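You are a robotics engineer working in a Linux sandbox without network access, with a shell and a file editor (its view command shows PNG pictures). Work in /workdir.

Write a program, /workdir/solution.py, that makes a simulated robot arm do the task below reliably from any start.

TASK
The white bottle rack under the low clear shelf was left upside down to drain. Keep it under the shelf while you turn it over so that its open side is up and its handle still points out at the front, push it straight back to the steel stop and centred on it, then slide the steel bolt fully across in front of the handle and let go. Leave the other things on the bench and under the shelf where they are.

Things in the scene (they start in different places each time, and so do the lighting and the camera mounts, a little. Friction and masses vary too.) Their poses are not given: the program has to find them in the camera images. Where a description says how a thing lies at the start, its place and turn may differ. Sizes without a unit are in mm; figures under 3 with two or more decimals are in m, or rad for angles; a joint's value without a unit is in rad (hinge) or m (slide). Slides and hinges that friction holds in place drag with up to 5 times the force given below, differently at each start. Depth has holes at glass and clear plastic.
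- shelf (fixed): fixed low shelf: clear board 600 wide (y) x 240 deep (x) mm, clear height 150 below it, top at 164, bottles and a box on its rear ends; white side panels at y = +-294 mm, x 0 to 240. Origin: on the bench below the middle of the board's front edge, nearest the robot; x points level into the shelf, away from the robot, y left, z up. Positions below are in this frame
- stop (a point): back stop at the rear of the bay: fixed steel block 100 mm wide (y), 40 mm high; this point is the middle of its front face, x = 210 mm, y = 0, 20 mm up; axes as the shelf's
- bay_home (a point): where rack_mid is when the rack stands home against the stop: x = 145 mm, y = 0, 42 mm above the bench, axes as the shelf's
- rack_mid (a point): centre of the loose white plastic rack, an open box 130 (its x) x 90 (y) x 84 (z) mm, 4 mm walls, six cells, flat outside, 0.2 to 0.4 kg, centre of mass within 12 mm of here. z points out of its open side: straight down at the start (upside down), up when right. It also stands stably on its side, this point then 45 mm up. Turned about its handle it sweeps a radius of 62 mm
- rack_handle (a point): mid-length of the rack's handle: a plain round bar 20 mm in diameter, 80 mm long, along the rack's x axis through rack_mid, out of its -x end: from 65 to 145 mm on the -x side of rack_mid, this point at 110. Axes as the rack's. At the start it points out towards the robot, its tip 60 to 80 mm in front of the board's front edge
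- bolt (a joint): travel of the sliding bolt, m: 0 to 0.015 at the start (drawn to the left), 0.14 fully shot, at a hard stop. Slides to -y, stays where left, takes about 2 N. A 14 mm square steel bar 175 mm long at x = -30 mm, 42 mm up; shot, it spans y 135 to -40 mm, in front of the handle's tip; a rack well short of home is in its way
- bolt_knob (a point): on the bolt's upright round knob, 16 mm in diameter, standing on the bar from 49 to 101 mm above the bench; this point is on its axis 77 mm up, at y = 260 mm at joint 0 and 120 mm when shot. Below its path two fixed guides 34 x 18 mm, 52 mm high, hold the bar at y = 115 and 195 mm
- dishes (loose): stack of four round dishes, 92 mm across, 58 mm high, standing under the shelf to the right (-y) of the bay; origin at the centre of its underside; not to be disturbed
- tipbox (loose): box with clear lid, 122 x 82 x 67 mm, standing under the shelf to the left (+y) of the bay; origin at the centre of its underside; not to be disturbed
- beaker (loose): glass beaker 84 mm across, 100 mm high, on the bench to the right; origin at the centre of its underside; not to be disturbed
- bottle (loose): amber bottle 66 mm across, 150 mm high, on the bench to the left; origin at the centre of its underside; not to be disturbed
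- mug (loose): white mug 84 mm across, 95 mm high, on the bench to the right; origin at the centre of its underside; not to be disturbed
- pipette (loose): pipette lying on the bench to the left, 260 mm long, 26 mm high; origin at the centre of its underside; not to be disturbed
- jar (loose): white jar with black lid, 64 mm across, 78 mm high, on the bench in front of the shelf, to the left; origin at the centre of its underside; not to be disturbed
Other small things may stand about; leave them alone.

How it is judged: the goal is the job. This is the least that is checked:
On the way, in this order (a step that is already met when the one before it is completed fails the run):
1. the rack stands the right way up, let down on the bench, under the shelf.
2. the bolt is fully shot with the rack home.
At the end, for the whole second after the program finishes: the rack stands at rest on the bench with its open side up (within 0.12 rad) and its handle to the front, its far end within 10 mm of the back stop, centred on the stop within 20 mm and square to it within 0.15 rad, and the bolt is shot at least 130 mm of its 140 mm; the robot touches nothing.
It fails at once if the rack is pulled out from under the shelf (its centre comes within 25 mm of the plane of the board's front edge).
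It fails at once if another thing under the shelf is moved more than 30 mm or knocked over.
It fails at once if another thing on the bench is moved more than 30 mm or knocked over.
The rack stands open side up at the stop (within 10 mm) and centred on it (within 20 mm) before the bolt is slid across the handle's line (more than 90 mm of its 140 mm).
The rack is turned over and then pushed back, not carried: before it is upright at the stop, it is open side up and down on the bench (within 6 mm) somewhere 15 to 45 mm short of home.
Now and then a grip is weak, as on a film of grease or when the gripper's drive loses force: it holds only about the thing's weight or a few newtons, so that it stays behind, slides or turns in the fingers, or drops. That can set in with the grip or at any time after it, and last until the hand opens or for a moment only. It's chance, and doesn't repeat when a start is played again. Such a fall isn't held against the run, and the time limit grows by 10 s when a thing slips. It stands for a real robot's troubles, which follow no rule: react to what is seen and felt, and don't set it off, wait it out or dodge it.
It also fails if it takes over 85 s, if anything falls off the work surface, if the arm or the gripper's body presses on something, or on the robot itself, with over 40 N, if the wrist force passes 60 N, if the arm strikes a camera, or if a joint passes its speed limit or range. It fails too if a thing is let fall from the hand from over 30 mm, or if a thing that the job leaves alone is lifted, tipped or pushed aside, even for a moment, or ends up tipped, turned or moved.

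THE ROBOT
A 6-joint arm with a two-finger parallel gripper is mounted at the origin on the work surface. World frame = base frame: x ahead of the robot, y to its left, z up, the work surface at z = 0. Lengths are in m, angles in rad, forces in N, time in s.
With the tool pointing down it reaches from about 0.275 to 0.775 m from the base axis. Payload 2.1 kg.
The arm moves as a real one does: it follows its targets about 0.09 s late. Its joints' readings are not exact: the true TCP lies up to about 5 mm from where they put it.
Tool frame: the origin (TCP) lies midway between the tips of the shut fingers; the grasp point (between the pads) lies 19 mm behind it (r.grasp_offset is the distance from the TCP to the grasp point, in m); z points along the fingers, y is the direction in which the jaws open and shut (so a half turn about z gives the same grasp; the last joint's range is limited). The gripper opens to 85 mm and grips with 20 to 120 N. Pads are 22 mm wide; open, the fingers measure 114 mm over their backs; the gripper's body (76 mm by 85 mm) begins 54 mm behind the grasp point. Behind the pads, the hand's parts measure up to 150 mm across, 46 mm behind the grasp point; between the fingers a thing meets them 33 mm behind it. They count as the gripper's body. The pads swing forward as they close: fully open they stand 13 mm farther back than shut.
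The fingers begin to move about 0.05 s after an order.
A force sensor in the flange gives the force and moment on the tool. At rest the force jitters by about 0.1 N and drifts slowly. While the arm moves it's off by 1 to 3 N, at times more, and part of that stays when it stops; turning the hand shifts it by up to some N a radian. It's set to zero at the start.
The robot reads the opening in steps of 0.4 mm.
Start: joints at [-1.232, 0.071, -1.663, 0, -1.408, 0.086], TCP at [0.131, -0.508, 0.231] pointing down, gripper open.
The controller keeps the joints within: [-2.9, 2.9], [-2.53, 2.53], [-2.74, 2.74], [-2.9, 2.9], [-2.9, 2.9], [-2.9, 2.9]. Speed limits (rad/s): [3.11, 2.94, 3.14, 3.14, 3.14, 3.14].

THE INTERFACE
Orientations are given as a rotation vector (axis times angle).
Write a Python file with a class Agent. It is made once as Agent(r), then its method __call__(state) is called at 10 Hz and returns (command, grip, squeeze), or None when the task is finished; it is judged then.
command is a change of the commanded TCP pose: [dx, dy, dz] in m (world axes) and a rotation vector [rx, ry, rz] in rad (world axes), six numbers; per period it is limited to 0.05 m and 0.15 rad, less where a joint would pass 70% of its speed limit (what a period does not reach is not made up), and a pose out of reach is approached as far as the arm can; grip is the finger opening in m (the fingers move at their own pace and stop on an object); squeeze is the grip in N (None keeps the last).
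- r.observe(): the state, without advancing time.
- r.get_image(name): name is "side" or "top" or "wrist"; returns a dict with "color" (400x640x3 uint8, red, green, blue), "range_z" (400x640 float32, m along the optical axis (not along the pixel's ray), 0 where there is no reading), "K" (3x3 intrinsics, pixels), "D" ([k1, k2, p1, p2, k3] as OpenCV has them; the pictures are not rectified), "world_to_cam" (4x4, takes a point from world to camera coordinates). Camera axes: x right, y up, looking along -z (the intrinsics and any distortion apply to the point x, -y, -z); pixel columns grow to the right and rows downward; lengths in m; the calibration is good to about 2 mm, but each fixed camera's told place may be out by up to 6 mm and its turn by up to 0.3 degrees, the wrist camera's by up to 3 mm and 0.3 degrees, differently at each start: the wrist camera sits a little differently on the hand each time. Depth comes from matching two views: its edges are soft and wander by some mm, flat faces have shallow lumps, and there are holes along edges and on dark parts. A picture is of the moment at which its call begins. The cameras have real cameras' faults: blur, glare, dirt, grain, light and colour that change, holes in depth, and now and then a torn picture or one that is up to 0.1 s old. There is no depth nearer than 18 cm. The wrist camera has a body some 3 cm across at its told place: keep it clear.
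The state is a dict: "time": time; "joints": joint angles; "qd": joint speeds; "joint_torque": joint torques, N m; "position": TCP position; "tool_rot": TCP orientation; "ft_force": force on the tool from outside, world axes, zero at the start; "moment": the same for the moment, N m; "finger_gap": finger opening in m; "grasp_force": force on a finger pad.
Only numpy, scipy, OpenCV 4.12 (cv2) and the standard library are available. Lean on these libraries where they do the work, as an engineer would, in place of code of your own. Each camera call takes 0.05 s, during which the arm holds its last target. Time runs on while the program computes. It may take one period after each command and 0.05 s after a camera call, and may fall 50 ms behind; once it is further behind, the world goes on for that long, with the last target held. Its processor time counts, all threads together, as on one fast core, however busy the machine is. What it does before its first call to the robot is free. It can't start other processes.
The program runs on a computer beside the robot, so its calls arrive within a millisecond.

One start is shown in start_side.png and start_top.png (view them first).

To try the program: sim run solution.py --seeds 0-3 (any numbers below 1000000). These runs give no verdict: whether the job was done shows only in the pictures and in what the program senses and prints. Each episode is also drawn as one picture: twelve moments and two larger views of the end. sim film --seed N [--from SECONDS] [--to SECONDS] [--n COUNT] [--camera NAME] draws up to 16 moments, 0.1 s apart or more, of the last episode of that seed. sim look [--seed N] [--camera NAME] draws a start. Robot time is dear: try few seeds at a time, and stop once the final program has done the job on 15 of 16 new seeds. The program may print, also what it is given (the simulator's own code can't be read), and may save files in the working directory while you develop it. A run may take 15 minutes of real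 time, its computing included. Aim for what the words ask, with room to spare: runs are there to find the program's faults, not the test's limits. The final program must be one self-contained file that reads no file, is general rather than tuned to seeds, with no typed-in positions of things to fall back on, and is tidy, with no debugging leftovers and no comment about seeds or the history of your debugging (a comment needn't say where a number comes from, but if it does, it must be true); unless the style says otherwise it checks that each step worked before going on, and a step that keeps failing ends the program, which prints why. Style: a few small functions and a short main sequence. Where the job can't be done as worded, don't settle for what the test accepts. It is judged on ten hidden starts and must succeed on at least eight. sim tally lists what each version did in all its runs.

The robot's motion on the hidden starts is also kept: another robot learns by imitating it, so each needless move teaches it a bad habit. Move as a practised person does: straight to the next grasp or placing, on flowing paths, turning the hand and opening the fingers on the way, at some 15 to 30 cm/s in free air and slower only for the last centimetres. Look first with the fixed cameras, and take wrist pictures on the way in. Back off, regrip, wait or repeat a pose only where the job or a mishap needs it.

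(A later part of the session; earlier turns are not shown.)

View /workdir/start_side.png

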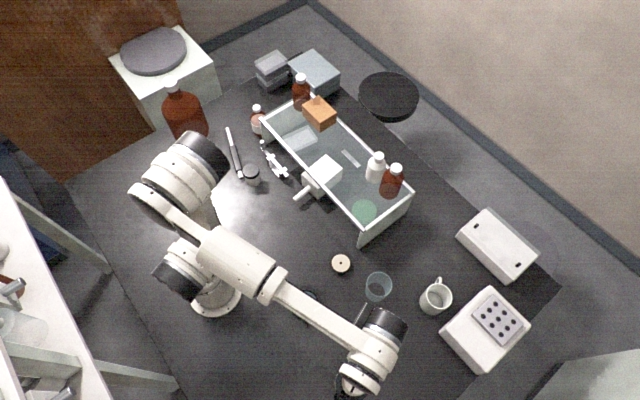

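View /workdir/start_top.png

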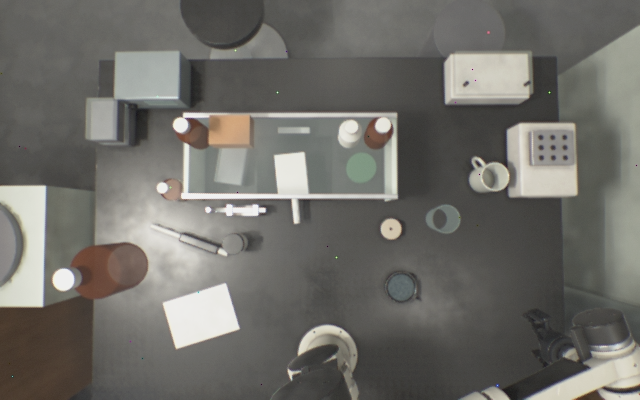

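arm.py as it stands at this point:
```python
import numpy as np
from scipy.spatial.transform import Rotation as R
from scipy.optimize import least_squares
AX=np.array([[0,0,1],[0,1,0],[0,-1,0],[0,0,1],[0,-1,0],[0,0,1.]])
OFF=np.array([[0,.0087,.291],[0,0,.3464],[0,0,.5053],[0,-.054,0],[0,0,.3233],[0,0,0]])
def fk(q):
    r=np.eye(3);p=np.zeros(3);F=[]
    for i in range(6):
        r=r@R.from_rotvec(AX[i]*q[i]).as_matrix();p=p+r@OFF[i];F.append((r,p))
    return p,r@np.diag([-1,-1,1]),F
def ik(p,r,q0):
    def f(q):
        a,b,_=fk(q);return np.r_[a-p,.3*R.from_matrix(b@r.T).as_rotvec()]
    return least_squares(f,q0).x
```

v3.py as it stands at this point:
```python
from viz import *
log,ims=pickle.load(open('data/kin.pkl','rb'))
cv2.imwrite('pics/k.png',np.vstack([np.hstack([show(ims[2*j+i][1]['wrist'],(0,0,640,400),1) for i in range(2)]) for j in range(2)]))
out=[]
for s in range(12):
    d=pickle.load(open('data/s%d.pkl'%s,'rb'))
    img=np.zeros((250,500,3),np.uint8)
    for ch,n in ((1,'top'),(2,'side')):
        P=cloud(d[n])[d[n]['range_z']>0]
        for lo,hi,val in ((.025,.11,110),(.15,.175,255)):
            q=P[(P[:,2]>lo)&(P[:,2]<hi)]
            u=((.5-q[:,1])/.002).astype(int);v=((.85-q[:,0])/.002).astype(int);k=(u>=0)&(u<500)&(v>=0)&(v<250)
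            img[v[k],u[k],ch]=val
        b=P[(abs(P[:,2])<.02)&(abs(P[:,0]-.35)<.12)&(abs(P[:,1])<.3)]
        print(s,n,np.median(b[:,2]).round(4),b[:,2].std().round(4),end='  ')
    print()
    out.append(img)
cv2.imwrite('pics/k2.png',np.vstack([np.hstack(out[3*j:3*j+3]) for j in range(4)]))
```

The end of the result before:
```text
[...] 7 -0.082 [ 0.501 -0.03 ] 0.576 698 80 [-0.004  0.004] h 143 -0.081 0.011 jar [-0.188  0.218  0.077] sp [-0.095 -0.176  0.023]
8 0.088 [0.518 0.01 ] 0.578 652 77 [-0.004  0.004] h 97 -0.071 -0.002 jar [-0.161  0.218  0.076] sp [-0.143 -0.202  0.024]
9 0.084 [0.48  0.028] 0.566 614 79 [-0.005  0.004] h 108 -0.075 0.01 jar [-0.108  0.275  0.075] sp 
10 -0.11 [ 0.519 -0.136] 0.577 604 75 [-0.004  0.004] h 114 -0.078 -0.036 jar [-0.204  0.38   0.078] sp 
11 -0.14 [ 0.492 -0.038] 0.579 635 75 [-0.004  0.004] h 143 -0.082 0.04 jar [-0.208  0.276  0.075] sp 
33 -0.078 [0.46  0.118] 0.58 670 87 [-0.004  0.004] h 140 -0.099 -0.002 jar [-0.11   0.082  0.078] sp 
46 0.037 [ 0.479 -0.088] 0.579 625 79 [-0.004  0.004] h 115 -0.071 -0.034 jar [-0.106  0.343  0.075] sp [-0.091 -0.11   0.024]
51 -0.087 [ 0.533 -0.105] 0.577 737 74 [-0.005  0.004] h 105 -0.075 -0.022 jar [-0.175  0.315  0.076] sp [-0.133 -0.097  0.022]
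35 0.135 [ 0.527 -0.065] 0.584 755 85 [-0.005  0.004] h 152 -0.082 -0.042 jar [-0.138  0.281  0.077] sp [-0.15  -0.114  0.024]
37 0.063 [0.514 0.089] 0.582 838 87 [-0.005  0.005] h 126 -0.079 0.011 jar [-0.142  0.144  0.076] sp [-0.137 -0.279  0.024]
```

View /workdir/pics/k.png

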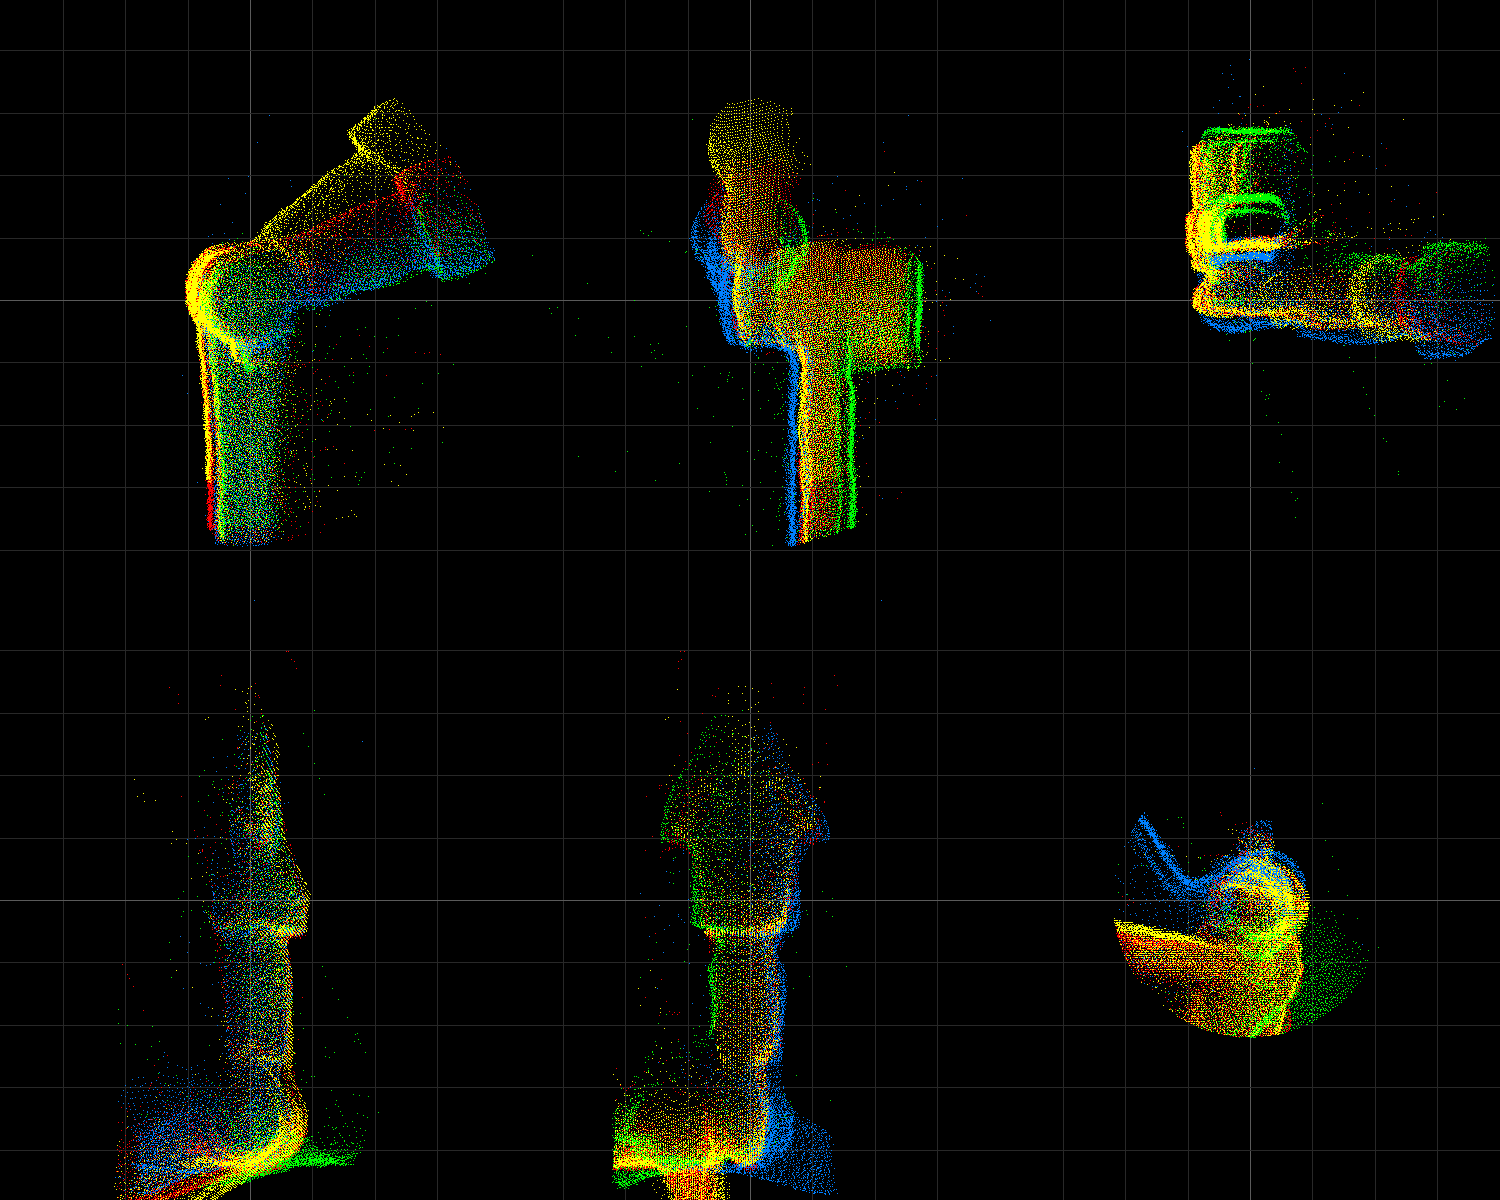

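```bash
cd /workdir; cat > v6.py <<'E'
from arm import *
np.set_printoptions(precision=3,suppress=True,linewidth=200)
def tool(yaw,lean,tilt): return (R.from_euler('ZXY',[yaw,-lean,-tilt])*R.from_euler('x',np.pi)).as_matrix()
for x0,y0,yaw in [(.455,0,0),(.455,.14,-.15),(.455,.14,.15),(.455,-.14,.15),(.455,-.14,-.15),(.54,0,0)]:
  print(x0,y0,yaw)
  for (x,y,z,lean,tilt) in [(-.044,0,.042,l,.5) for l in (-1.05,-.785,0,.785,.96,1.05)]+[(-.09,0,.055,0,.35),(-.03,.26,.082,0,.5),(-.03,.12,.082,0,.5)]:
    r=tool(yaw,lean,tilt);p=R.from_euler('z',yaw).apply([x,y,z])+[x0,y0,0]
    q=ik(p+.015*r[:,2],r,np.array([.14,-.55,-2.24,0,-1.15,.15]));F=fk(q)[2]
    h=F[3][1]+F[3][0][:,1]*.10
    print('  ',lean,tilt,q,'housing',h[2].round(3),(h-p)@r)
E
python3 v6.py
```

```text
0.455 0 0
   -1.05 0.5 [-0.697  0.312 -2.224  1.198 -1.277 -1.209] housing 0.23 [ 0.094 -0.035 -0.308]
   -0.785 0.5 [-0.583  0.049 -2.345  1.12  -1.053 -1.123] housing 0.295 [ 0.09  -0.043 -0.308]
   0 0.5 [ 0.169 -0.468 -2.663 -0.184 -0.459  0.314] housing 0.298 [-0.031 -0.095 -0.308]
   0.785 0.5 [ 0.666  0.049 -2.539 -1.17  -1.019  1.352] housing 0.185 [-0.098 -0.022 -0.308]
   0.96 0.5 [ 0.731  0.223 -2.464 -1.2   -1.162  1.4  ] housing 0.156 [-0.099 -0.017 -0.308]
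   1.05 0.5 [ 0.758  0.312 -2.423 -1.21  -1.233  1.415] housing 0.14 [-0.099 -0.015 -0.308]
   0 0.35 [ 0.175 -0.588 -2.651 -0.089 -0.736  0.23 ] housing 0.337 [-0.023 -0.097 -0.308]
   0 0.5 [ 0.846 -0.121 -2.345 -0.619 -0.667  1.292] housing 0.306 [-0.096 -0.028 -0.308]
   0 0.5 [ 0.541 -0.405 -2.555 -0.451 -0.602  0.865] housing 0.316 [-0.076 -0.065 -0.308]
0.455 0.14 -0.15
   -1.05 0.5 [-0.323  0.065 -2.531  1.649 -0.988 -1.227] housing 0.228 [ 0.094 -0.034 -0.308]
   -0.785 0.5 [-0.093 -0.243 -2.595  1.438 -0.64  -0.903] housing 0.304 [ 0.079 -0.062 -0.308]
   0 0.5 [ 0.672 -0.246 -2.554 -0.684 -0.589  1.353] housing 0.266 [-0.098 -0.022 -0.308]
   0.785 0.5 [ 0.942  0.375 -2.123 -0.841 -1.268  1.411] housing 0.189 [-0.099 -0.016 -0.308]
   0.96 0.5 [ 0.969  0.516 -2.029 -0.857 -1.399  1.381] housing 0.155 [-0.098 -0.019 -0.308]
   1.05 0.5 [ 0.98   0.588 -1.982 -0.867 -1.465  1.363] housing 0.135 [-0.098 -0.021 -0.308]
   0 0.35 [ 0.708 -0.346 -2.525 -0.384 -0.765  1.11 ] housing 0.314 [-0.09  -0.044 -0.308]
   0 0.5 [ 0.993  0.294 -1.903 -0.633 -0.83   1.551] housing 0.305 [-0.1   -0.002 -0.308]
   0 0.5 [ 0.849 -0.024 -2.256 -0.648 -0.732  1.45 ] housing 0.305 [-0.099 -0.012 -0.308]
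0.455 0.14 0.15
   -1.05 0.5 [-0.371  0.255 -2.299  1.34  -1.177 -1.195] housing 0.231 [ 0.093 -0.037 -0.308]
   -0.785 0.5 [-0.228 -0.011 -2.401  1.232 -0.926 -1.054] housing 0.298 [ 0.087 -0.049 -0.308]
   0 0.5 [ 0.538 -0.353 -2.612 -0.429 -0.451  0.736] housing 0.28 [-0.067 -0.074 -0.308]
   0.785 0.5 [ 0.949  0.194 -2.37  -1.063 -1.093  1.364] housing 0.186 [-0.098 -0.021 -0.308]
   0.96 0.5 [ 0.999  0.347 -2.291 -1.088 -1.231  1.377] housing 0.154 [-0.098 -0.019 -0.308]
   1.05 0.5 [ 1.019  0.426 -2.25  -1.098 -1.299  1.378] housing 0.137 [-0.098 -0.019 -0.308]
   0 0.35 [ 0.557 -0.465 -2.589 -0.211 -0.705  0.546] housing 0.327 [-0.052 -0.085 -0.308]
   0 0.5 [ 1.074  0.061 -2.169 -0.637 -0.698  1.376] housing 0.306 [-0.098 -0.019 -0.308]
   0 0.5 [ 0.833 -0.223 -2.427 -0.556 -0.61   1.091] housing 0.31 [-0.089 -0.046 -0.308]
0.455 -0.14 0.15
   -1.05 0.5 [-0.881  0.587 -1.815  0.933 -1.522 -1.194] housing 0.231 [ 0.093 -0.037 -0.308]
   -0.785 0.5 [-0.827  0.374 -1.962  0.878 -1.315 -1.232] housing 0.289 [ 0.094 -0.033 -0.308]
   0 0.5 [-0.443 -0.246 -2.436  0.506 -0.587 -0.966] housing 0.352 [ 0.082 -0.057 -0.308]
   0.785 0.5 [-0.006 -0.247 -2.807 -1.817 -0.588  1.271] housing 0.18 [-0.096 -0.03  -0.308]
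   0.96 0.5 [ 0.096 -0.052 -2.769 -1.936 -0.834  1.434] housing 0.159 [-0.099 -0.014 -0.308]
   1.05 0.5 [ 0.147  0.064 -2.739 -1.958 -0.962  1.491] housing 0.146 [-0.1   -0.008 -0.308]
   0 0.35 [-0.435 -0.346 -2.456  0.28  -0.756 -0.763] housing 0.368 [ 0.069 -0.072 -0.308]
   0 0.5 [ 0.528 -0.623 -2.675 -0.3   -0.641  0.578] housing 0.326 [-0.055 -0.084 -0.308]
   0 0.5 [-0.012 -0.576 -2.603  0.133 -0.624 -0.25 ] housing 0.364 [ 0.025 -0.097 -0.308]
0.455 -0.14 -0.15
   -1.05 0.5 [-0.944  0.426 -2.059  1.114 -1.349 -1.184] housing 0.231 [ 0.093 -0.038 -0.308]
   -0.785 0.5 [-0.855  0.194 -2.185  1.044 -1.134 -1.152] housing 0.293 [ 0.091 -0.041 -0.308]
   0 0.5 [-0.24  -0.353 -2.557  0.101 -0.441 -0.171] housing 0.321 [ 0.017 -0.099 -0.308]
   0.785 0.5 [ 0.267 -0.012 -2.606 -1.359 -0.893  1.312] housing 0.183 [-0.097 -0.026 -0.308]
   0.96 0.5 [ 0.347  0.162 -2.544 -1.409 -1.059  1.392] housing 0.156 [-0.098 -0.018 -0.308]
   1.05 0.5 [ 0.38   0.254 -2.508 -1.422 -1.141  1.42 ] housing 0.14 [-0.099 -0.015 -0.308]
   0 0.35 [-0.241 -0.465 -2.562  0.048 -0.697 -0.122] housing 0.349 [ 0.012 -0.099 -0.308]
   0 0.5 [ 0.531 -0.225 -2.429 -0.555 -0.61   1.088] housing 0.31 [-0.089 -0.046 -0.308]
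   0 0.5 [ 0.163 -0.426 -2.553 -0.285 -0.554  0.521] housing 0.329 [-0.05  -0.087 -0.308]
0.54 0 0
   -1.05 0.5 [-0.576  0.437 -2.035  1.269 -1.229 -1.12 ] housing 0.236 [ 0.09  -0.044 -0.308]
   -0.785 0.5 [-0.47   0.228 -2.137  1.165 -0.994 -1.054] housing 0.298 [ 0.087 -0.049 -0.308]
   0 0.5 [ 0.128 -0.128 -2.408 -0.17  -0.37   0.272] housing 0.3 [-0.027 -0.096 -0.308]
   0.785 0.5 [ 0.522  0.227 -2.336 -1.259 -0.955  1.293] housing 0.181 [-0.096 -0.027 -0.308]
   0.96 0.5 [ 0.58   0.364 -2.274 -1.303 -1.111  1.326] housing 0.151 [-0.097 -0.024 -0.308]
   1.05 0.5 [ 0.604  0.437 -2.24  -1.321 -1.188  1.335] housing 0.133 [-0.097 -0.023 -0.308]
   0 0.35 [ 0.131 -0.223 -2.399 -0.078 -0.619  0.187] housing 0.338 [-0.019 -0.098 -0.308]
   0 0.5 [ 0.705  0.073 -2.152 -0.58  -0.603  1.136] housing 0.309 [-0.091 -0.042 -0.308]
   0 0.5 [ 0.427 -0.116 -2.323 -0.418 -0.511  0.749] housing 0.32 [-0.068 -0.073 -0.308]
```

```bash
cd /workdir; cat > v7.py <<'E'
from arm import *
from scipy.optimize import brentq
def tool(yaw,lean,tilt): return (R.from_euler('ZXY',[yaw,-lean,-tilt])*R.from_euler('x',np.pi)).as_matrix()
rng=np.random.default_rng(0);out=[]
cam=lambda t:-.128*np.sin(t)+.066*np.cos(t)
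for i in range(150):
    x0,y0,yaw,tip=rng.uniform([.455,-.14,-.15,-.08],[.54,.14,.15,-.06])
    tilt=max(.35,brentq(lambda t:tip+.018+cam(t)+.042,0,1));gx=-.034-cam(tilt)
    q=np.array([-.5,0,-2.3,1,-1,-1.]);Q=[]
    for l in np.linspace(-.785,.785,11):
        r=tool(yaw,l,tilt);p=R.from_euler('z',yaw).apply([gx,0,.045])+[x0,y0,0]
        q=ik(p+.015*r[:,2],r,q);Q.append(q)
    Q=np.array(Q);out.append([x0,y0,yaw,tilt,Q[:,2].min(),abs(np.diff(Q,axis=0)).max()/.157,abs(Q[:,4]).min()])
o=np.array(out);np.set_printoptions(precision=3,suppress=True)
print(o[o[:,4].argsort()[:12]]);print(np.percentile(o,[0,50,90,100],axis=0))
E
python3 v7.py
```

```text
[[ 0.457 -0.105  0.051  0.427 -2.672  2.766  0.491]
 [ 0.458 -0.086  0.134  0.36  -2.67   2.488  0.564]
 [ 0.462 -0.05   0.128  0.403 -2.653  2.539  0.533]
 [ 0.482 -0.089  0.114  0.45  -2.638  3.141  0.424]
 [ 0.477 -0.096  0.063  0.454 -2.631  3.041  0.438]
 [ 0.461 -0.135  0.024  0.363 -2.629  2.522  0.544]
 [ 0.456 -0.005 -0.095  0.472 -2.616  2.867  0.481]
 [ 0.49  -0.14   0.073  0.455 -2.616  3.433  0.369]
 [ 0.466 -0.059  0.026  0.414 -2.609  2.601  0.53 ]
 [ 0.486 -0.11   0.039  0.466 -2.604  3.221  0.412]
 [ 0.477 -0.072  0.116  0.368 -2.602  2.46   0.551]
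 [ 0.465 -0.119  0.01   0.36  -2.599  2.401  0.564]]
[[ 0.456 -0.14  -0.147  0.35  -2.672  2.168  0.369]
 [ 0.503  0.016  0.01   0.404 -2.454  2.611  0.503]
 [ 0.53   0.113  0.133  0.464 -2.368  3.043  0.569]
 [ 0.54   0.139  0.15   0.475 -2.31   3.661  0.62 ]]
```

```bash
cd /workdir; cat > solution.py <<'E'
"""Turn the bottle rack over under the shelf, push it home and shoot the bolt.

The rack is turned by its handle in two quarter turns, resting on its side in between, and is then
pushed to the stop with the shut fingertips.

Everything is worked out in the shelf's frame. A hand pose is (x, y, z, yaw, lean, tilt): the place
of the pinch point, the heading, the roll about the handle (positive: hand to the left) and the
slope of the hand back towards the robot. A rack pose is (x, y, z, yaw) of the handle's tip.
"""
import itertools

import cv2
import numpy as np
from scipy.interpolate import CubicHermiteSpline, PchipInterpolator
from scipy.ndimage import uniform_filter1d
from scipy.optimize import least_squares
from scipy.spatial import cKDTree
from scipy.spatial.transform import Rotation

PERIOD = 0.1
QUARTER = np.pi / 2
RIM_WIDTH, BOARD_DEPTH = 0.014, 0.24
HANDLE_RADIUS, HANDLE_LENGTH = 0.010, 0.080
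HANDLE_Z, HANDLE_Z_ON_SIDE, TURNING_Z = 0.042, 0.045, 0.076
BOLT_X, KNOB_Z, KNOB_DRAWN_Y, KNOB_SHOT_Y = -0.030, 0.082, 0.260, 0.120

PINCH = 0.015           # pinch point behind the TCP
GRIP_FROM_TIP = 0.018   # pinch point along the handle
PAD_HALF_WIDTH = 0.011
OPEN = 0.040
CAMERA = np.array([0.066, -0.023, -0.128])   # wrist camera from the pinch point, tool axes
# The half-open hand and the wrist as spheres (x, y, z, radius) about the pinch point, tool axes.
HAND = np.array([(0, side * y, z, radius) for side in (-1, 1) for y, z, radius in
                 [(0.023, 0.008, 0.011), (0.045, -0.029, 0.010), (0.026, -0.045, 0.021),
                  (0.053, -0.055, 0.010), (0.060, -0.082, 0.010)]]
                + [(0, 0, z, 0.044) for z in (-0.09, -0.12, -0.16, -0.21, -0.26)]
                + [(-0.098, -0.02, -0.308, 0.055)])


class Failure(Exception):
    """A step that cannot be completed."""


# ---------------------------------------------------------------- geometry

def hand_rotation(pose):
    angles = np.asarray(pose)[..., 3:] * [1, -1, -1]
    return Rotation.from_euler("ZXY", angles) * Rotation.from_euler("x", np.pi)


def backed_off(pose, distance):
    """The hand pose drawn back along the fingers."""
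    return pose - np.r_[hand_rotation(pose).apply([0, 0, distance]), 0, 0, 0]


def grip_pose(rack, lean, tilt):
    along = np.array([np.cos(rack[3]), np.sin(rack[3]), 0])
    return np.r_[rack[:3] + GRIP_FROM_TIP * along, rack[3], lean, tilt]


def push_pose(x, y, tilt):
    """The hand pose that puts the leading edge of the shut fingertips on a handle tip at x, y."""
    pose = np.array([x, y, HANDLE_Z, 0, 0, tilt])
    pose[:3] -= hand_rotation(pose).apply([PAD_HALF_WIDTH, 0, PINCH])
    return pose


def camera_x(pose):
    return pose[0] + hand_rotation(pose).apply(CAMERA)[0]


def clearance(poses, obstacles):
    """For each hand pose, its least distance from the obstacles and the bench."""
    centres = poses[:, None, :3] + np.einsum("pij,sj->psi", hand_rotation(poses).as_matrix(), HAND[:, :3])
    distance = obstacles.query(centres, distance_upper_bound=0.07)[0]
    return (np.minimum(distance, centres[..., 2] + 0.004) - HAND[:, 3]).min(axis=1)


def plan_carry(rack, turn, obstacles):
    """Lean and tilt for gripping the rack, and the x, y at which to set its tip down.

    The hand is as steep as the wrist camera's distance from the shelf allows, which spares the
    elbow. It leans equally to both sides and sets down on the centre line unless things are in the way.
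    """
    tilt = next((t for t in np.arange(0.35, 0.7, 0.02)
                 if camera_x(grip_pose(rack, -turn / 2, t)) < -0.040), 0.7)
    x = -0.038 - camera_x(grip_pose(np.zeros(4), 0, tilt))
    options = np.array(list(itertools.product(np.arange(-0.8, 0.81, 0.1) - turn / 2,
                                              np.arange(-0.06, 0.031, 0.015) if turn else [0.0])))
    poses = np.array([[grip_pose(rack, lean, tilt)]
                      + [grip_pose(np.array([x, y, HANDLE_Z, 0]), lean + part * turn, tilt)
                         for part in (0, 0.33, 0.67, 1)] for lean, y in options])
    room = clearance(poses.reshape(-1, 6), obstacles).reshape(len(options), -1).min(axis=1)
    cost = (np.abs(options[:, 0] + turn / 2) + 10 * np.abs(options[:, 1]) + (np.abs(options[:, 1]) > 0.001)
            + 500 * np.maximum(0, 0.008 - room))
    best = cost.argmin()
    if room[best] < 0:
        raise Failure("there is no room for the hand beside the handle")
    return options[best, 0], tilt, x, options[best, 1]


# ---------------------------------------------------------------- vision

def point_cloud(image, step=1):
    """World points of the pixels that have a depth."""
    rows, cols = np.nonzero(image["range_z"][::step, ::step])
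    pixels = np.stack([cols, rows], axis=1) * float(step)
    rays = cv2.undistortPoints(pixels[:, None], np.array(image["K"]), np.array(image["D"]))[:, 0]
    local = np.c_[rays[:, 0], -rays[:, 1], -np.ones(len(rays))] * image["range_z"][rows * step, cols * step, None]
    to_world = np.linalg.inv(image["world_to_cam"])
    return local @ to_world[:3, :3].T + to_world[:3, 3]


def inside(points, low, high):
    return points[np.all((points > low) & (points < high), axis=1)]


def find_shelf(points):
    """Origin and yaw of the shelf, from the two opaque rims of its clear board; None if not seen."""
    bench_z = np.median(points[np.abs(points[:, 2]) < 0.02, 2])
    rims = points[np.abs(points[:, 2] - bench_z - 0.163) < 0.015]
    apart = round((BOARD_DEPTH - RIM_WIDTH) / 0.002)
    yaws = np.arange(-0.6, 0.6, 0.01)
    counts = np.array([np.histogram(rims[:, :2] @ [np.cos(a), np.sin(a)], 500, (0, 1))[0] for a in yaws])
    counts = uniform_filter1d(counts.astype(float), 7, axis=1)
    votes = counts[:, :-apart] * counts[:, apart:]
    row, col = np.unravel_index(votes.argmax(), votes.shape)
    yaw, x = yaws[row], col * 0.002
    for _ in range(3):
        turn = Rotation.from_euler("z", yaw)
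        front = inside(turn.inv().apply(rims), [x - 0.012, -1, -1], [x + 0.012, 1, 1])
        if len(front) < 200:
            return None
        front = front[np.abs(front[:, 1] - np.median(front[:, 1])) < 0.35]
        slope, x = np.polyfit(front[:, 1], front[:, 0], 1)
        yaw -= slope
    ends = np.percentile(front[:, 1], [1, 99])
    if not 0.55 < ends[1] - ends[0] < 0.61:
        return None
    return turn.apply([x - RIM_WIDTH / 2, ends.mean(), bench_z]), turn


def find_handle(points, tip_x):
    """Rough rack pose from a handle whose tip is near tip_x; None if not seen."""
    near = inside(points, [tip_x + 0.012, -0.08, 0.032], [tip_x + 0.06, 0.07, 0.062])
    counts, edges = np.histogram(near[:, 1], 75, (-0.08, 0.07))
    y = edges[uniform_filter1d(counts.astype(float), 10).argmax()]
    bar = inside(points, [tip_x - 0.025, y - 0.016, 0.032], [tip_x + 0.06, y + 0.016, 0.062])
    if len(bar) < 40 or np.ptp(bar[:, 0]) < 0.03:
        return None
    slope, offset = np.polyfit(bar[:, 0], bar[:, 1], 1)
    x = np.percentile(bar[:, 0], 2)
    return np.array([x, offset + slope * x, HANDLE_Z, np.arctan(slope)])


def fit_rack(points, tip_x):
    """Rack pose from a close view of its handle and its front face; None if they are not seen."""
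    rack = find_handle(points, tip_x)
    if rack is None:
        return None
    points = inside(points, rack[:3] - [0.03, 0.06, 0.028], rack[:3] + [0.13, 0.06, 0.03])

    def local(cloud, pose):
        return Rotation.from_euler("z", -pose[3]).apply(cloud - pose[:3])

    own = local(points, rack)
    radial = np.hypot(own[:, 1], own[:, 2])
    on_face = (radial > 0.018) & (np.abs(own[:, 1]) < 0.034) & (own[:, 0] > 0.04)
    if on_face.sum() < 60:
        return None
    face_x = np.median(own[on_face, 0])
    face = points[on_face & (np.abs(own[:, 0] - face_x) < 0.01)]
    bar = points[(radial < 0.018) & (own[:, 0] < face_x - 0.008) & (own[:, 0] > face_x - 0.076)]
    if len(bar) < 60:
        return None
    fit = least_squares(lambda pose: np.r_[local(face, pose)[:, 0] - HANDLE_LENGTH,
                                           np.hypot(*local(bar, pose)[:, 1:].T) - HANDLE_RADIUS],
                        rack, loss="soft_l1", f_scale=0.001, x_scale=[1, 1, 1, 20], max_nfev=15)
    return fit.x if np.median(np.abs(fit.fun)) < 0.002 else None


def find_obstacles(points, rack):
    """What stands in front of the shelf, but for the handle, filled in down to the bench."""
    tops = inside(points, [-0.35, -0.4, 0.016], [-0.012, 0.45, 0.16])
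    tops = tops[(np.abs(tops[:, 1] - rack[1]) > 0.028) | (tops[:, 0] < rack[0] - 0.018)]
    tops = tops[cKDTree(tops).query_ball_point(tops, 0.007, return_length=True) > 5]
    return cKDTree(np.vstack([tops * [1, 1, share] for share in np.linspace(0.25, 1, 7)]))


def find_knob(points):
    """x, y of the bolt's knob; None if not seen."""
    knob = inside(points, [BOLT_X - 0.02, KNOB_SHOT_Y - 0.02, 0.092], [BOLT_X + 0.02, KNOB_DRAWN_Y + 0.02, 0.11])
    return np.median(knob[:, :2], axis=0) if len(knob) > 12 else None


# ---------------------------------------------------------------- the robot

class Agent:
    def __init__(self, robot):
        self.robot = robot
        self.gap, self.squeeze = OPEN, 30.0
        self.velocity = np.zeros(6)
        self.steps = self.job()

    def __call__(self, state):
        self.state = state
        try:
            return next(self.steps, None)
        except Failure as failure:
            print("Stopped:", failure)
            return None

    def look(self, camera):
        cloud = point_cloud(self.robot.get_image(camera), 2 if camera == "wrist" else 1)
        return self.axes.inv().apply(cloud - self.origin)

    def felt(self, name):
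        return self.axes.inv().apply(self.state[name])

    def step(self, pose):
        """The command that takes the hand to the pose in one period."""
        before, after = hand_rotation(self.pose), hand_rotation(pose)
        shift = backed_off(pose, -PINCH)[:3] - backed_off(self.pose, -PINCH)[:3]
        self.pose, self.velocity = pose, (pose - self.pose) / PERIOD
        command = np.r_[self.axes.apply(shift), self.axes.apply((after * before.inv()).as_rotvec())]
        return command, self.gap, self.squeeze

    def glide(self, *legs, until=lambda: False, onward=np.zeros(6)):
        """Flow through (pose, seconds) legs, ending at the velocity onward. True if until() cut it short."""
        times = np.cumsum([0] + [seconds for _, seconds in legs])
        poses = [self.pose] + [pose for pose, _ in legs]
        slopes = PchipInterpolator(times, poses)(times, 1)
        slopes[0], slopes[-1] = self.velocity, onward
        path = CubicHermiteSpline(times, poses, slopes)
        now = 0.0
        while now < times[-1] - 1e-6:
            if until():
                return True
            # The wrist joints must turn faster than the hand, the more so the straighter the wrist is.
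            top_rate = 1.3 * max(0.25, abs(np.sin(self.state["joints"][4])))
            rate = np.linalg.norm(path(min(now + PERIOD / 2, times[-1]), 1)[3:])
            now = min(now + PERIOD * top_rate / max(rate, top_rate), times[-1])
            yield self.step(path(now))
        return until()

    def hold(self, seconds, until=lambda: False):
        self.velocity = np.zeros(6)
        return (yield from self.glide((self.pose, seconds), until=until))

    def press(self, direction, reach, force):
        """Creep along the direction until the force against it has risen; False if out of reach."""
        direction = np.asarray(direction, float)
        base = -self.felt("ft_force") @ direction
        for _ in range(round(reach / 0.001)):
            yield self.step(self.pose + np.r_[0.001 * direction, 0, 0, 0])
            if -self.felt("ft_force") @ direction > base + force:
                self.velocity = np.zeros(6)
                return True
        return False

    def close_on(self, diameter):
        """Close the fingers lightly; True if they meet a thing of that diameter."""
        self.gap, self.squeeze = 0.0, 30.0
        yield from self.hold(1.0, lambda: self.state["grasp_force"] > 10)
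        return abs(self.state["finger_gap"] - diameter) < 0.005

    def release(self):
        self.gap = OPEN
        yield from self.hold(1.0, lambda: self.state["finger_gap"] > OPEN - 0.008)

    # ------------------------------------------------------------ the steps of the job

    def survey(self):
        """Fix the shelf's frame with the top camera and return the rough rack pose."""
        for _ in range(5):
            cloud = point_cloud(self.robot.get_image("top"))
            shelf = find_shelf(cloud)
            if shelf is None:
                continue
            self.origin, self.axes = shelf
            cloud = self.axes.inv().apply(cloud - self.origin)
            rack = find_handle(cloud, -0.07)
            if rack is None:
                continue
            self.obstacles = find_obstacles(cloud, rack)
            hand = self.axes.inv() * Rotation.from_rotvec(self.state["tool_rot"])
            angles = (hand * Rotation.from_euler("x", np.pi)).as_euler("ZXY") * [1, -1, -1]
            self.pose = backed_off(np.r_[self.axes.inv().apply(self.state["position"] - self.origin), angles], PINCH)
            return rack
        raise Failure("the top camera does not show the shelf and the handle")

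    def sight_rack(self, rack, grip):
        """Head for the handle, and on the way in measure the rack and the shelf's rim with the wrist camera."""
        racks, rims = [], []

        def sighted():
            distance = np.linalg.norm(self.pose[:3] - grip[:3])
            if distance < 0.145:
                cloud = self.look("wrist")
                seen = fit_rack(cloud, rack[0])
                rim = inside(cloud, [-0.025, -0.25, 0.155], [0.03, 0.25, 0.18])
                racks.extend([] if seen is None else [seen])
                rims.extend([np.percentile(rim[:, 0], 3)] if len(rim) > 50 else [])
            return len(racks) == 3

        above = backed_off(grip, 0.16)
        seconds = 0.4 + np.linalg.norm(above[:3] - self.pose[:3]) / 0.25
        yield from self.glide((above, seconds), (backed_off(grip, 0.06), 1.0), until=sighted)
        if not racks:
            raise Failure("the wrist camera does not show the rack")
        return np.median(racks, axis=0), np.median(rims) if rims else None

    def carry(self, rack, target, turn):
        """Lift the gripped rack, roll it by turn and set it down at the target."""
        start = self.pose
        end = grip_pose(target, start[4] + turn, start[5])
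        self.squeeze = 110.0
        yield from self.hold(0.1)
        legs = []
        for share, seconds in ((0.2, 0.8), (0.8, 1.0)):
            pose = start + share * (end - start)
            pose[2] = TURNING_Z
            legs.append((pose, seconds))
        yield from self.glide(*legs, (end + [0, 0, 0.004, 0, 0, 0], 0.8), onward=np.array([0, 0, -0.01, 0, 0, 0]))
        yield from self.press([0, 0, -1], 0.012, 5)

    def job(self):
        rough = self.survey()
        lean, tilt, x, y = plan_carry(rough, QUARTER, self.obstacles)
        rack, rim = yield from self.sight_rack(rough, grip_pose(rough, lean, tilt))
        shift = np.array([rim if rim is not None else rack[0] - rough[0], rack[1] - rough[1], rack[2] - HANDLE_Z])
        print("rough", rough, "rack", rack, "rim", rim, "plan", lean, tilt, x, y)
        self.origin = self.origin + self.axes.apply(shift)
        self.pose[:3] -= shift
        rack[:3] -= shift
        lean, tilt, x, y = plan_carry(rack, QUARTER, self.obstacles)
        grip = grip_pose(rack, lean, tilt)
        yield from self.glide((backed_off(grip, 0.035), 0.6), (grip, 0.6))
        for z in (HANDLE_Z_ON_SIDE, HANDLE_Z):
            print("closed", (yield from self.close_on(0.02)))
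            target = np.array([x, y, z, 0])
            yield from self.carry(rack, target, QUARTER)
            yield from self.release()
            rack = target
            if z != HANDLE_Z:
                yield from self.glide((grip_pose(rack, lean, tilt), 1.8))
        behind = push_pose(x - 0.010, y, 0.35)
        yield from self.glide((np.r_[behind[:4], 0.35, 0.35], 0.8), onward=np.array([0, 0, 0, 0, -0.6, 0]))
        self.gap = 0.0
        yield from self.glide((behind, 0.7), (push_pose(x + 0.003, y, 0.37), 0.4), (push_pose(-0.006, 0, 0.55), 1.1),
                              onward=np.array([0.01, 0, 0, 0, 0, 0]))
        print("stop", (yield from self.press([1, 0, 0], 0.02, 6)), self.pose - push_pose(0, 0, 0.55))
        knob = np.array([BOLT_X, KNOB_DRAWN_Y - 0.008, KNOB_Z, 0, 0, 0.45])
        yield from self.glide((self.pose + [-0.03, 0.01, 0.04, 0, 0, 0], 0.5), (np.array([-0.06, 0.12, 0.15, 0, 0, 0.45]), 0.7),
                              onward=np.array([0, 0.2, 0, 0, 0, 0]))
        self.gap = OPEN
        cloud = self.look("wrist")
        print("home", find_handle(cloud, 0), "knob", find_knob(cloud))
        knob[:2] = find_knob(cloud)
        yield from self.glide((backed_off(knob, 0.055), 0.9), (knob, 0.7))
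        print("closed", (yield from self.close_on(0.016)))
        knob[1] = KNOB_SHOT_Y + 0.008
        yield from self.glide((knob, 1.3), onward=np.array([0, -0.01, 0, 0, 0, 0]))
        print("shot", (yield from self.press([0, -1, 0], 0.02, 6)), self.pose)
        yield from self.release()
        yield from self.glide((backed_off(self.pose, 0.09), 0.9))
        print("knob", find_knob(self.look("wrist")))
E
cat > mkdev.py <<'E'
# builds dev.py = solution.py + logging (+ optional extra file)
import sys
src=open('solution.py').read()
src+='''

import pickle as _pk, os as _os, time as _tm
np.set_printoptions(precision=4, suppress=True, linewidth=200)
_Base=Agent
class _R:
    def __init__(s,r,a): s.r=r; s.a=a; s.ims=[]
    def get_image(s,n):
        im=s.r.get_image(n); s.ims.append((n,s.a.state,im,getattr(s.a,'origin',None),getattr(s.a,'axes',None))); return im
    def __getattr__(s,k): return getattr(s.r,k)
class Agent(_Base):
    def __init__(s,r):
        _Base.__init__(s,_R(r,s)); s.log=[]
    def where(s):
        g=s.steps;n=[]
        while g is not None and getattr(g,'gi_frame',None): n.append(g.gi_code.co_name); g=g.gi_yieldfrom
        return '/'.join(n[1:])
    def __call__(s,st):
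        t=_tm.process_time()
        c=_Base.__call__(s,st)
        s.log.append((st,s.pose.copy() if hasattr(s,'pose') else None,s.where(),_tm.process_time()-t,s.origin,s.axes))
        if c is None:
            key=int(abs(s.log[0][4][0])*1e4),int(s.log[0][4][1]*1e3)
            print('log',key)
            _pk.dump((s.log,s.robot.ims),open('/workdir/data/run_%d_%d.pkl'%key,'wb'))
        return c
'''
for f in sys.argv[1:]: src+=open(f).read()
open('dev.py','w').write(src)
E
cat > extra_shots.py <<'E'
_rel=Agent.release
def _release(s):
    yield from _rel(s)
    for n in ('top','side','wrist'): s.robot.get_image(n)
Agent.release=_release
E
cat > showlog.py <<'E'
import pickle,sys,glob,os,numpy as np
from scipy.spatial.transform import Rotation as R
np.set_printoptions(precision=2,suppress=True,linewidth=220,floatmode='fixed',sign=' ')
f=sys.argv[1] if len(sys.argv)>1 and sys.argv[1]!='-' else max(glob.glob('data/run_*'),key=os.path.getmtime)
a,b=(float(sys.argv[2]),float(sys.argv[3])) if len(sys.argv)>3 else (0,99)
log,ims=pickle.load(open(f,'rb'))
for st,p,w,cpu,o,ax in log:
    if not a<=st['time']<=b: continue
    m=ax.inv().apply(st['position']-o)-.015*ax.inv().apply(R.from_rotvec(st['tool_rot']).apply([0,0,1]))
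    print('%5.2f %-22s'%(st['time'],w[-22:]),'cmd %4.0f %4.0f %5.1f l%5.2f'%(*(p[:3]*1e3),p[4]),'is %5.1f %5.1f %5.1f'%tuple(m*1e3),'F %5.1f %5.1f %5.1f'%tuple(ax.inv().apply(st['ft_force'])),'M %5.2f %5.2f %5.2f'%tuple(ax.inv().apply(st['moment'])),'g %4.1f %3.0f'%(st['finger_gap']*1e3,st['grasp_force']),'qd %.1f'%abs(st['qd']).max(),'%.0fms'%(cpu*1e3) if cpu>.03 else '')
E
cat > v8.py <<'E'
from solution import *
import pickle,time
np.set_printoptions(precision=3,suppress=True)
for sd in list(range(12))+[33,46,51,35,37]:
    d=pickle.load(open('data/s%d.pkl'%sd,'rb'));t=time.time()
    c=point_cloud(d['top']);o,ax=find_shelf(c);c=ax.inv().apply(c-o);r=find_handle(c,-.07);ob=find_obstacles(c,r);t1=time.time()
    try: p=np.array(plan_carry(r,QUARTER,ob))
    except Failure as e:p=e
    print(sd,o,r,p,round(t1-t,2),round(time.time()-t1,2))
    if sd==0:
        for st,dd in pickle.load(open('data/kin.pkl','rb'))[1]:
            t=time.time();W=ax.inv().apply(point_cloud(dd['wrist'],2)-o);print('   ',find_handle(W,-.07),fit_rack(W,-.07),time.time()-t)
E
python3 v8.py
```

```text
0 [0.478 0.045 0.006] [-0.064  0.013  0.042  0.058] [-0.785  0.47  -0.057  0.   ] 0.06 0.01
    [-0.067  0.007  0.042  0.143] None 0.0053217411041259766
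    [-0.046  0.01   0.042  0.049] [-0.075  0.011  0.036  0.068] 0.01850152015686035
    [-0.073  0.014  0.042  0.046] [-0.074  0.012  0.036  0.06 ] 0.010164260864257812
    None None 0.0025396347045898438
1 [0.491 0.083 0.001] [-0.068 -0.006  0.042 -0.05 ] [-0.785  0.39  -0.068  0.   ] 0.06 0.01
2 [ 0.457 -0.14   0.   ] [-0.066  0.026  0.042 -0.067] [-0.785  0.39  -0.068  0.   ] 0.05 0.01
3 [ 0.491 -0.027  0.003] [-0.072  0.005  0.042 -0.01 ] [-0.785  0.39  -0.068  0.   ] 0.05 0.02
4 [ 0.537 -0.041 -0.004] [-0.063  0.007  0.042 -0.131] [-0.785  0.37  -0.071  0.   ] 0.05 0.01
5 [ 0.479 -0.006 -0.002] [-0.073  0.012  0.042 -0.101] [-0.785  0.35  -0.074  0.   ] 0.05 0.01
6 [0.471 0.047 0.007] [-0.062  0.013  0.042 -0.104] [-0.785  0.39  -0.068  0.   ] 0.05 0.01
7 [ 0.494 -0.03   0.001] [-0.073  0.004  0.042  0.217] [-0.785  0.51  -0.051  0.   ] 0.05 0.01
8 [0.511 0.009 0.005] [-0.061  0.001  0.042 -0.089] [-0.785  0.41  -0.066  0.   ] 0.05 0.02
9 [0.473 0.027 0.004] [-0.066  0.004  0.042  0.194] [-0.785  0.55  -0.045  0.   ] 0.05 0.01
10 [ 0.512 -0.135 -0.005] [-0.07  -0.036  0.042  0.011] [-0.785  0.41  -0.066  0.   ] 0.05 0.02
11 [ 0.485 -0.037  0.004] [-0.073  0.043  0.042 -0.095] [-0.785  0.35  -0.074  0.   ] 0.05 0.01
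33 [0.453 0.119 0.004] [-0.064 -0.011  0.042 -0.013] [-0.785  0.43  -0.063 -0.06 ] 0.05 0.01
46 [ 0.472 -0.089  0.001] [-0.061 -0.037  0.042  0.14 ] [-0.585  0.55  -0.045  0.   ] 0.05 0.02
51 [ 0.526 -0.104  0.003] [-0.067 -0.022  0.042 -0.   ] [-0.785  0.43  -0.063  0.   ] 0.05 0.02
35 [ 0.52  -0.066  0.006] [-0.073 -0.046  0.042  0.151] [-0.785  0.47  -0.057  0.   ] 0.05 0.02
37 [0.507 0.089 0.002] [-0.071  0.014  0.042 -0.083] [-0.785  0.35  -0.074  0.   ] 0.05 0.01
```

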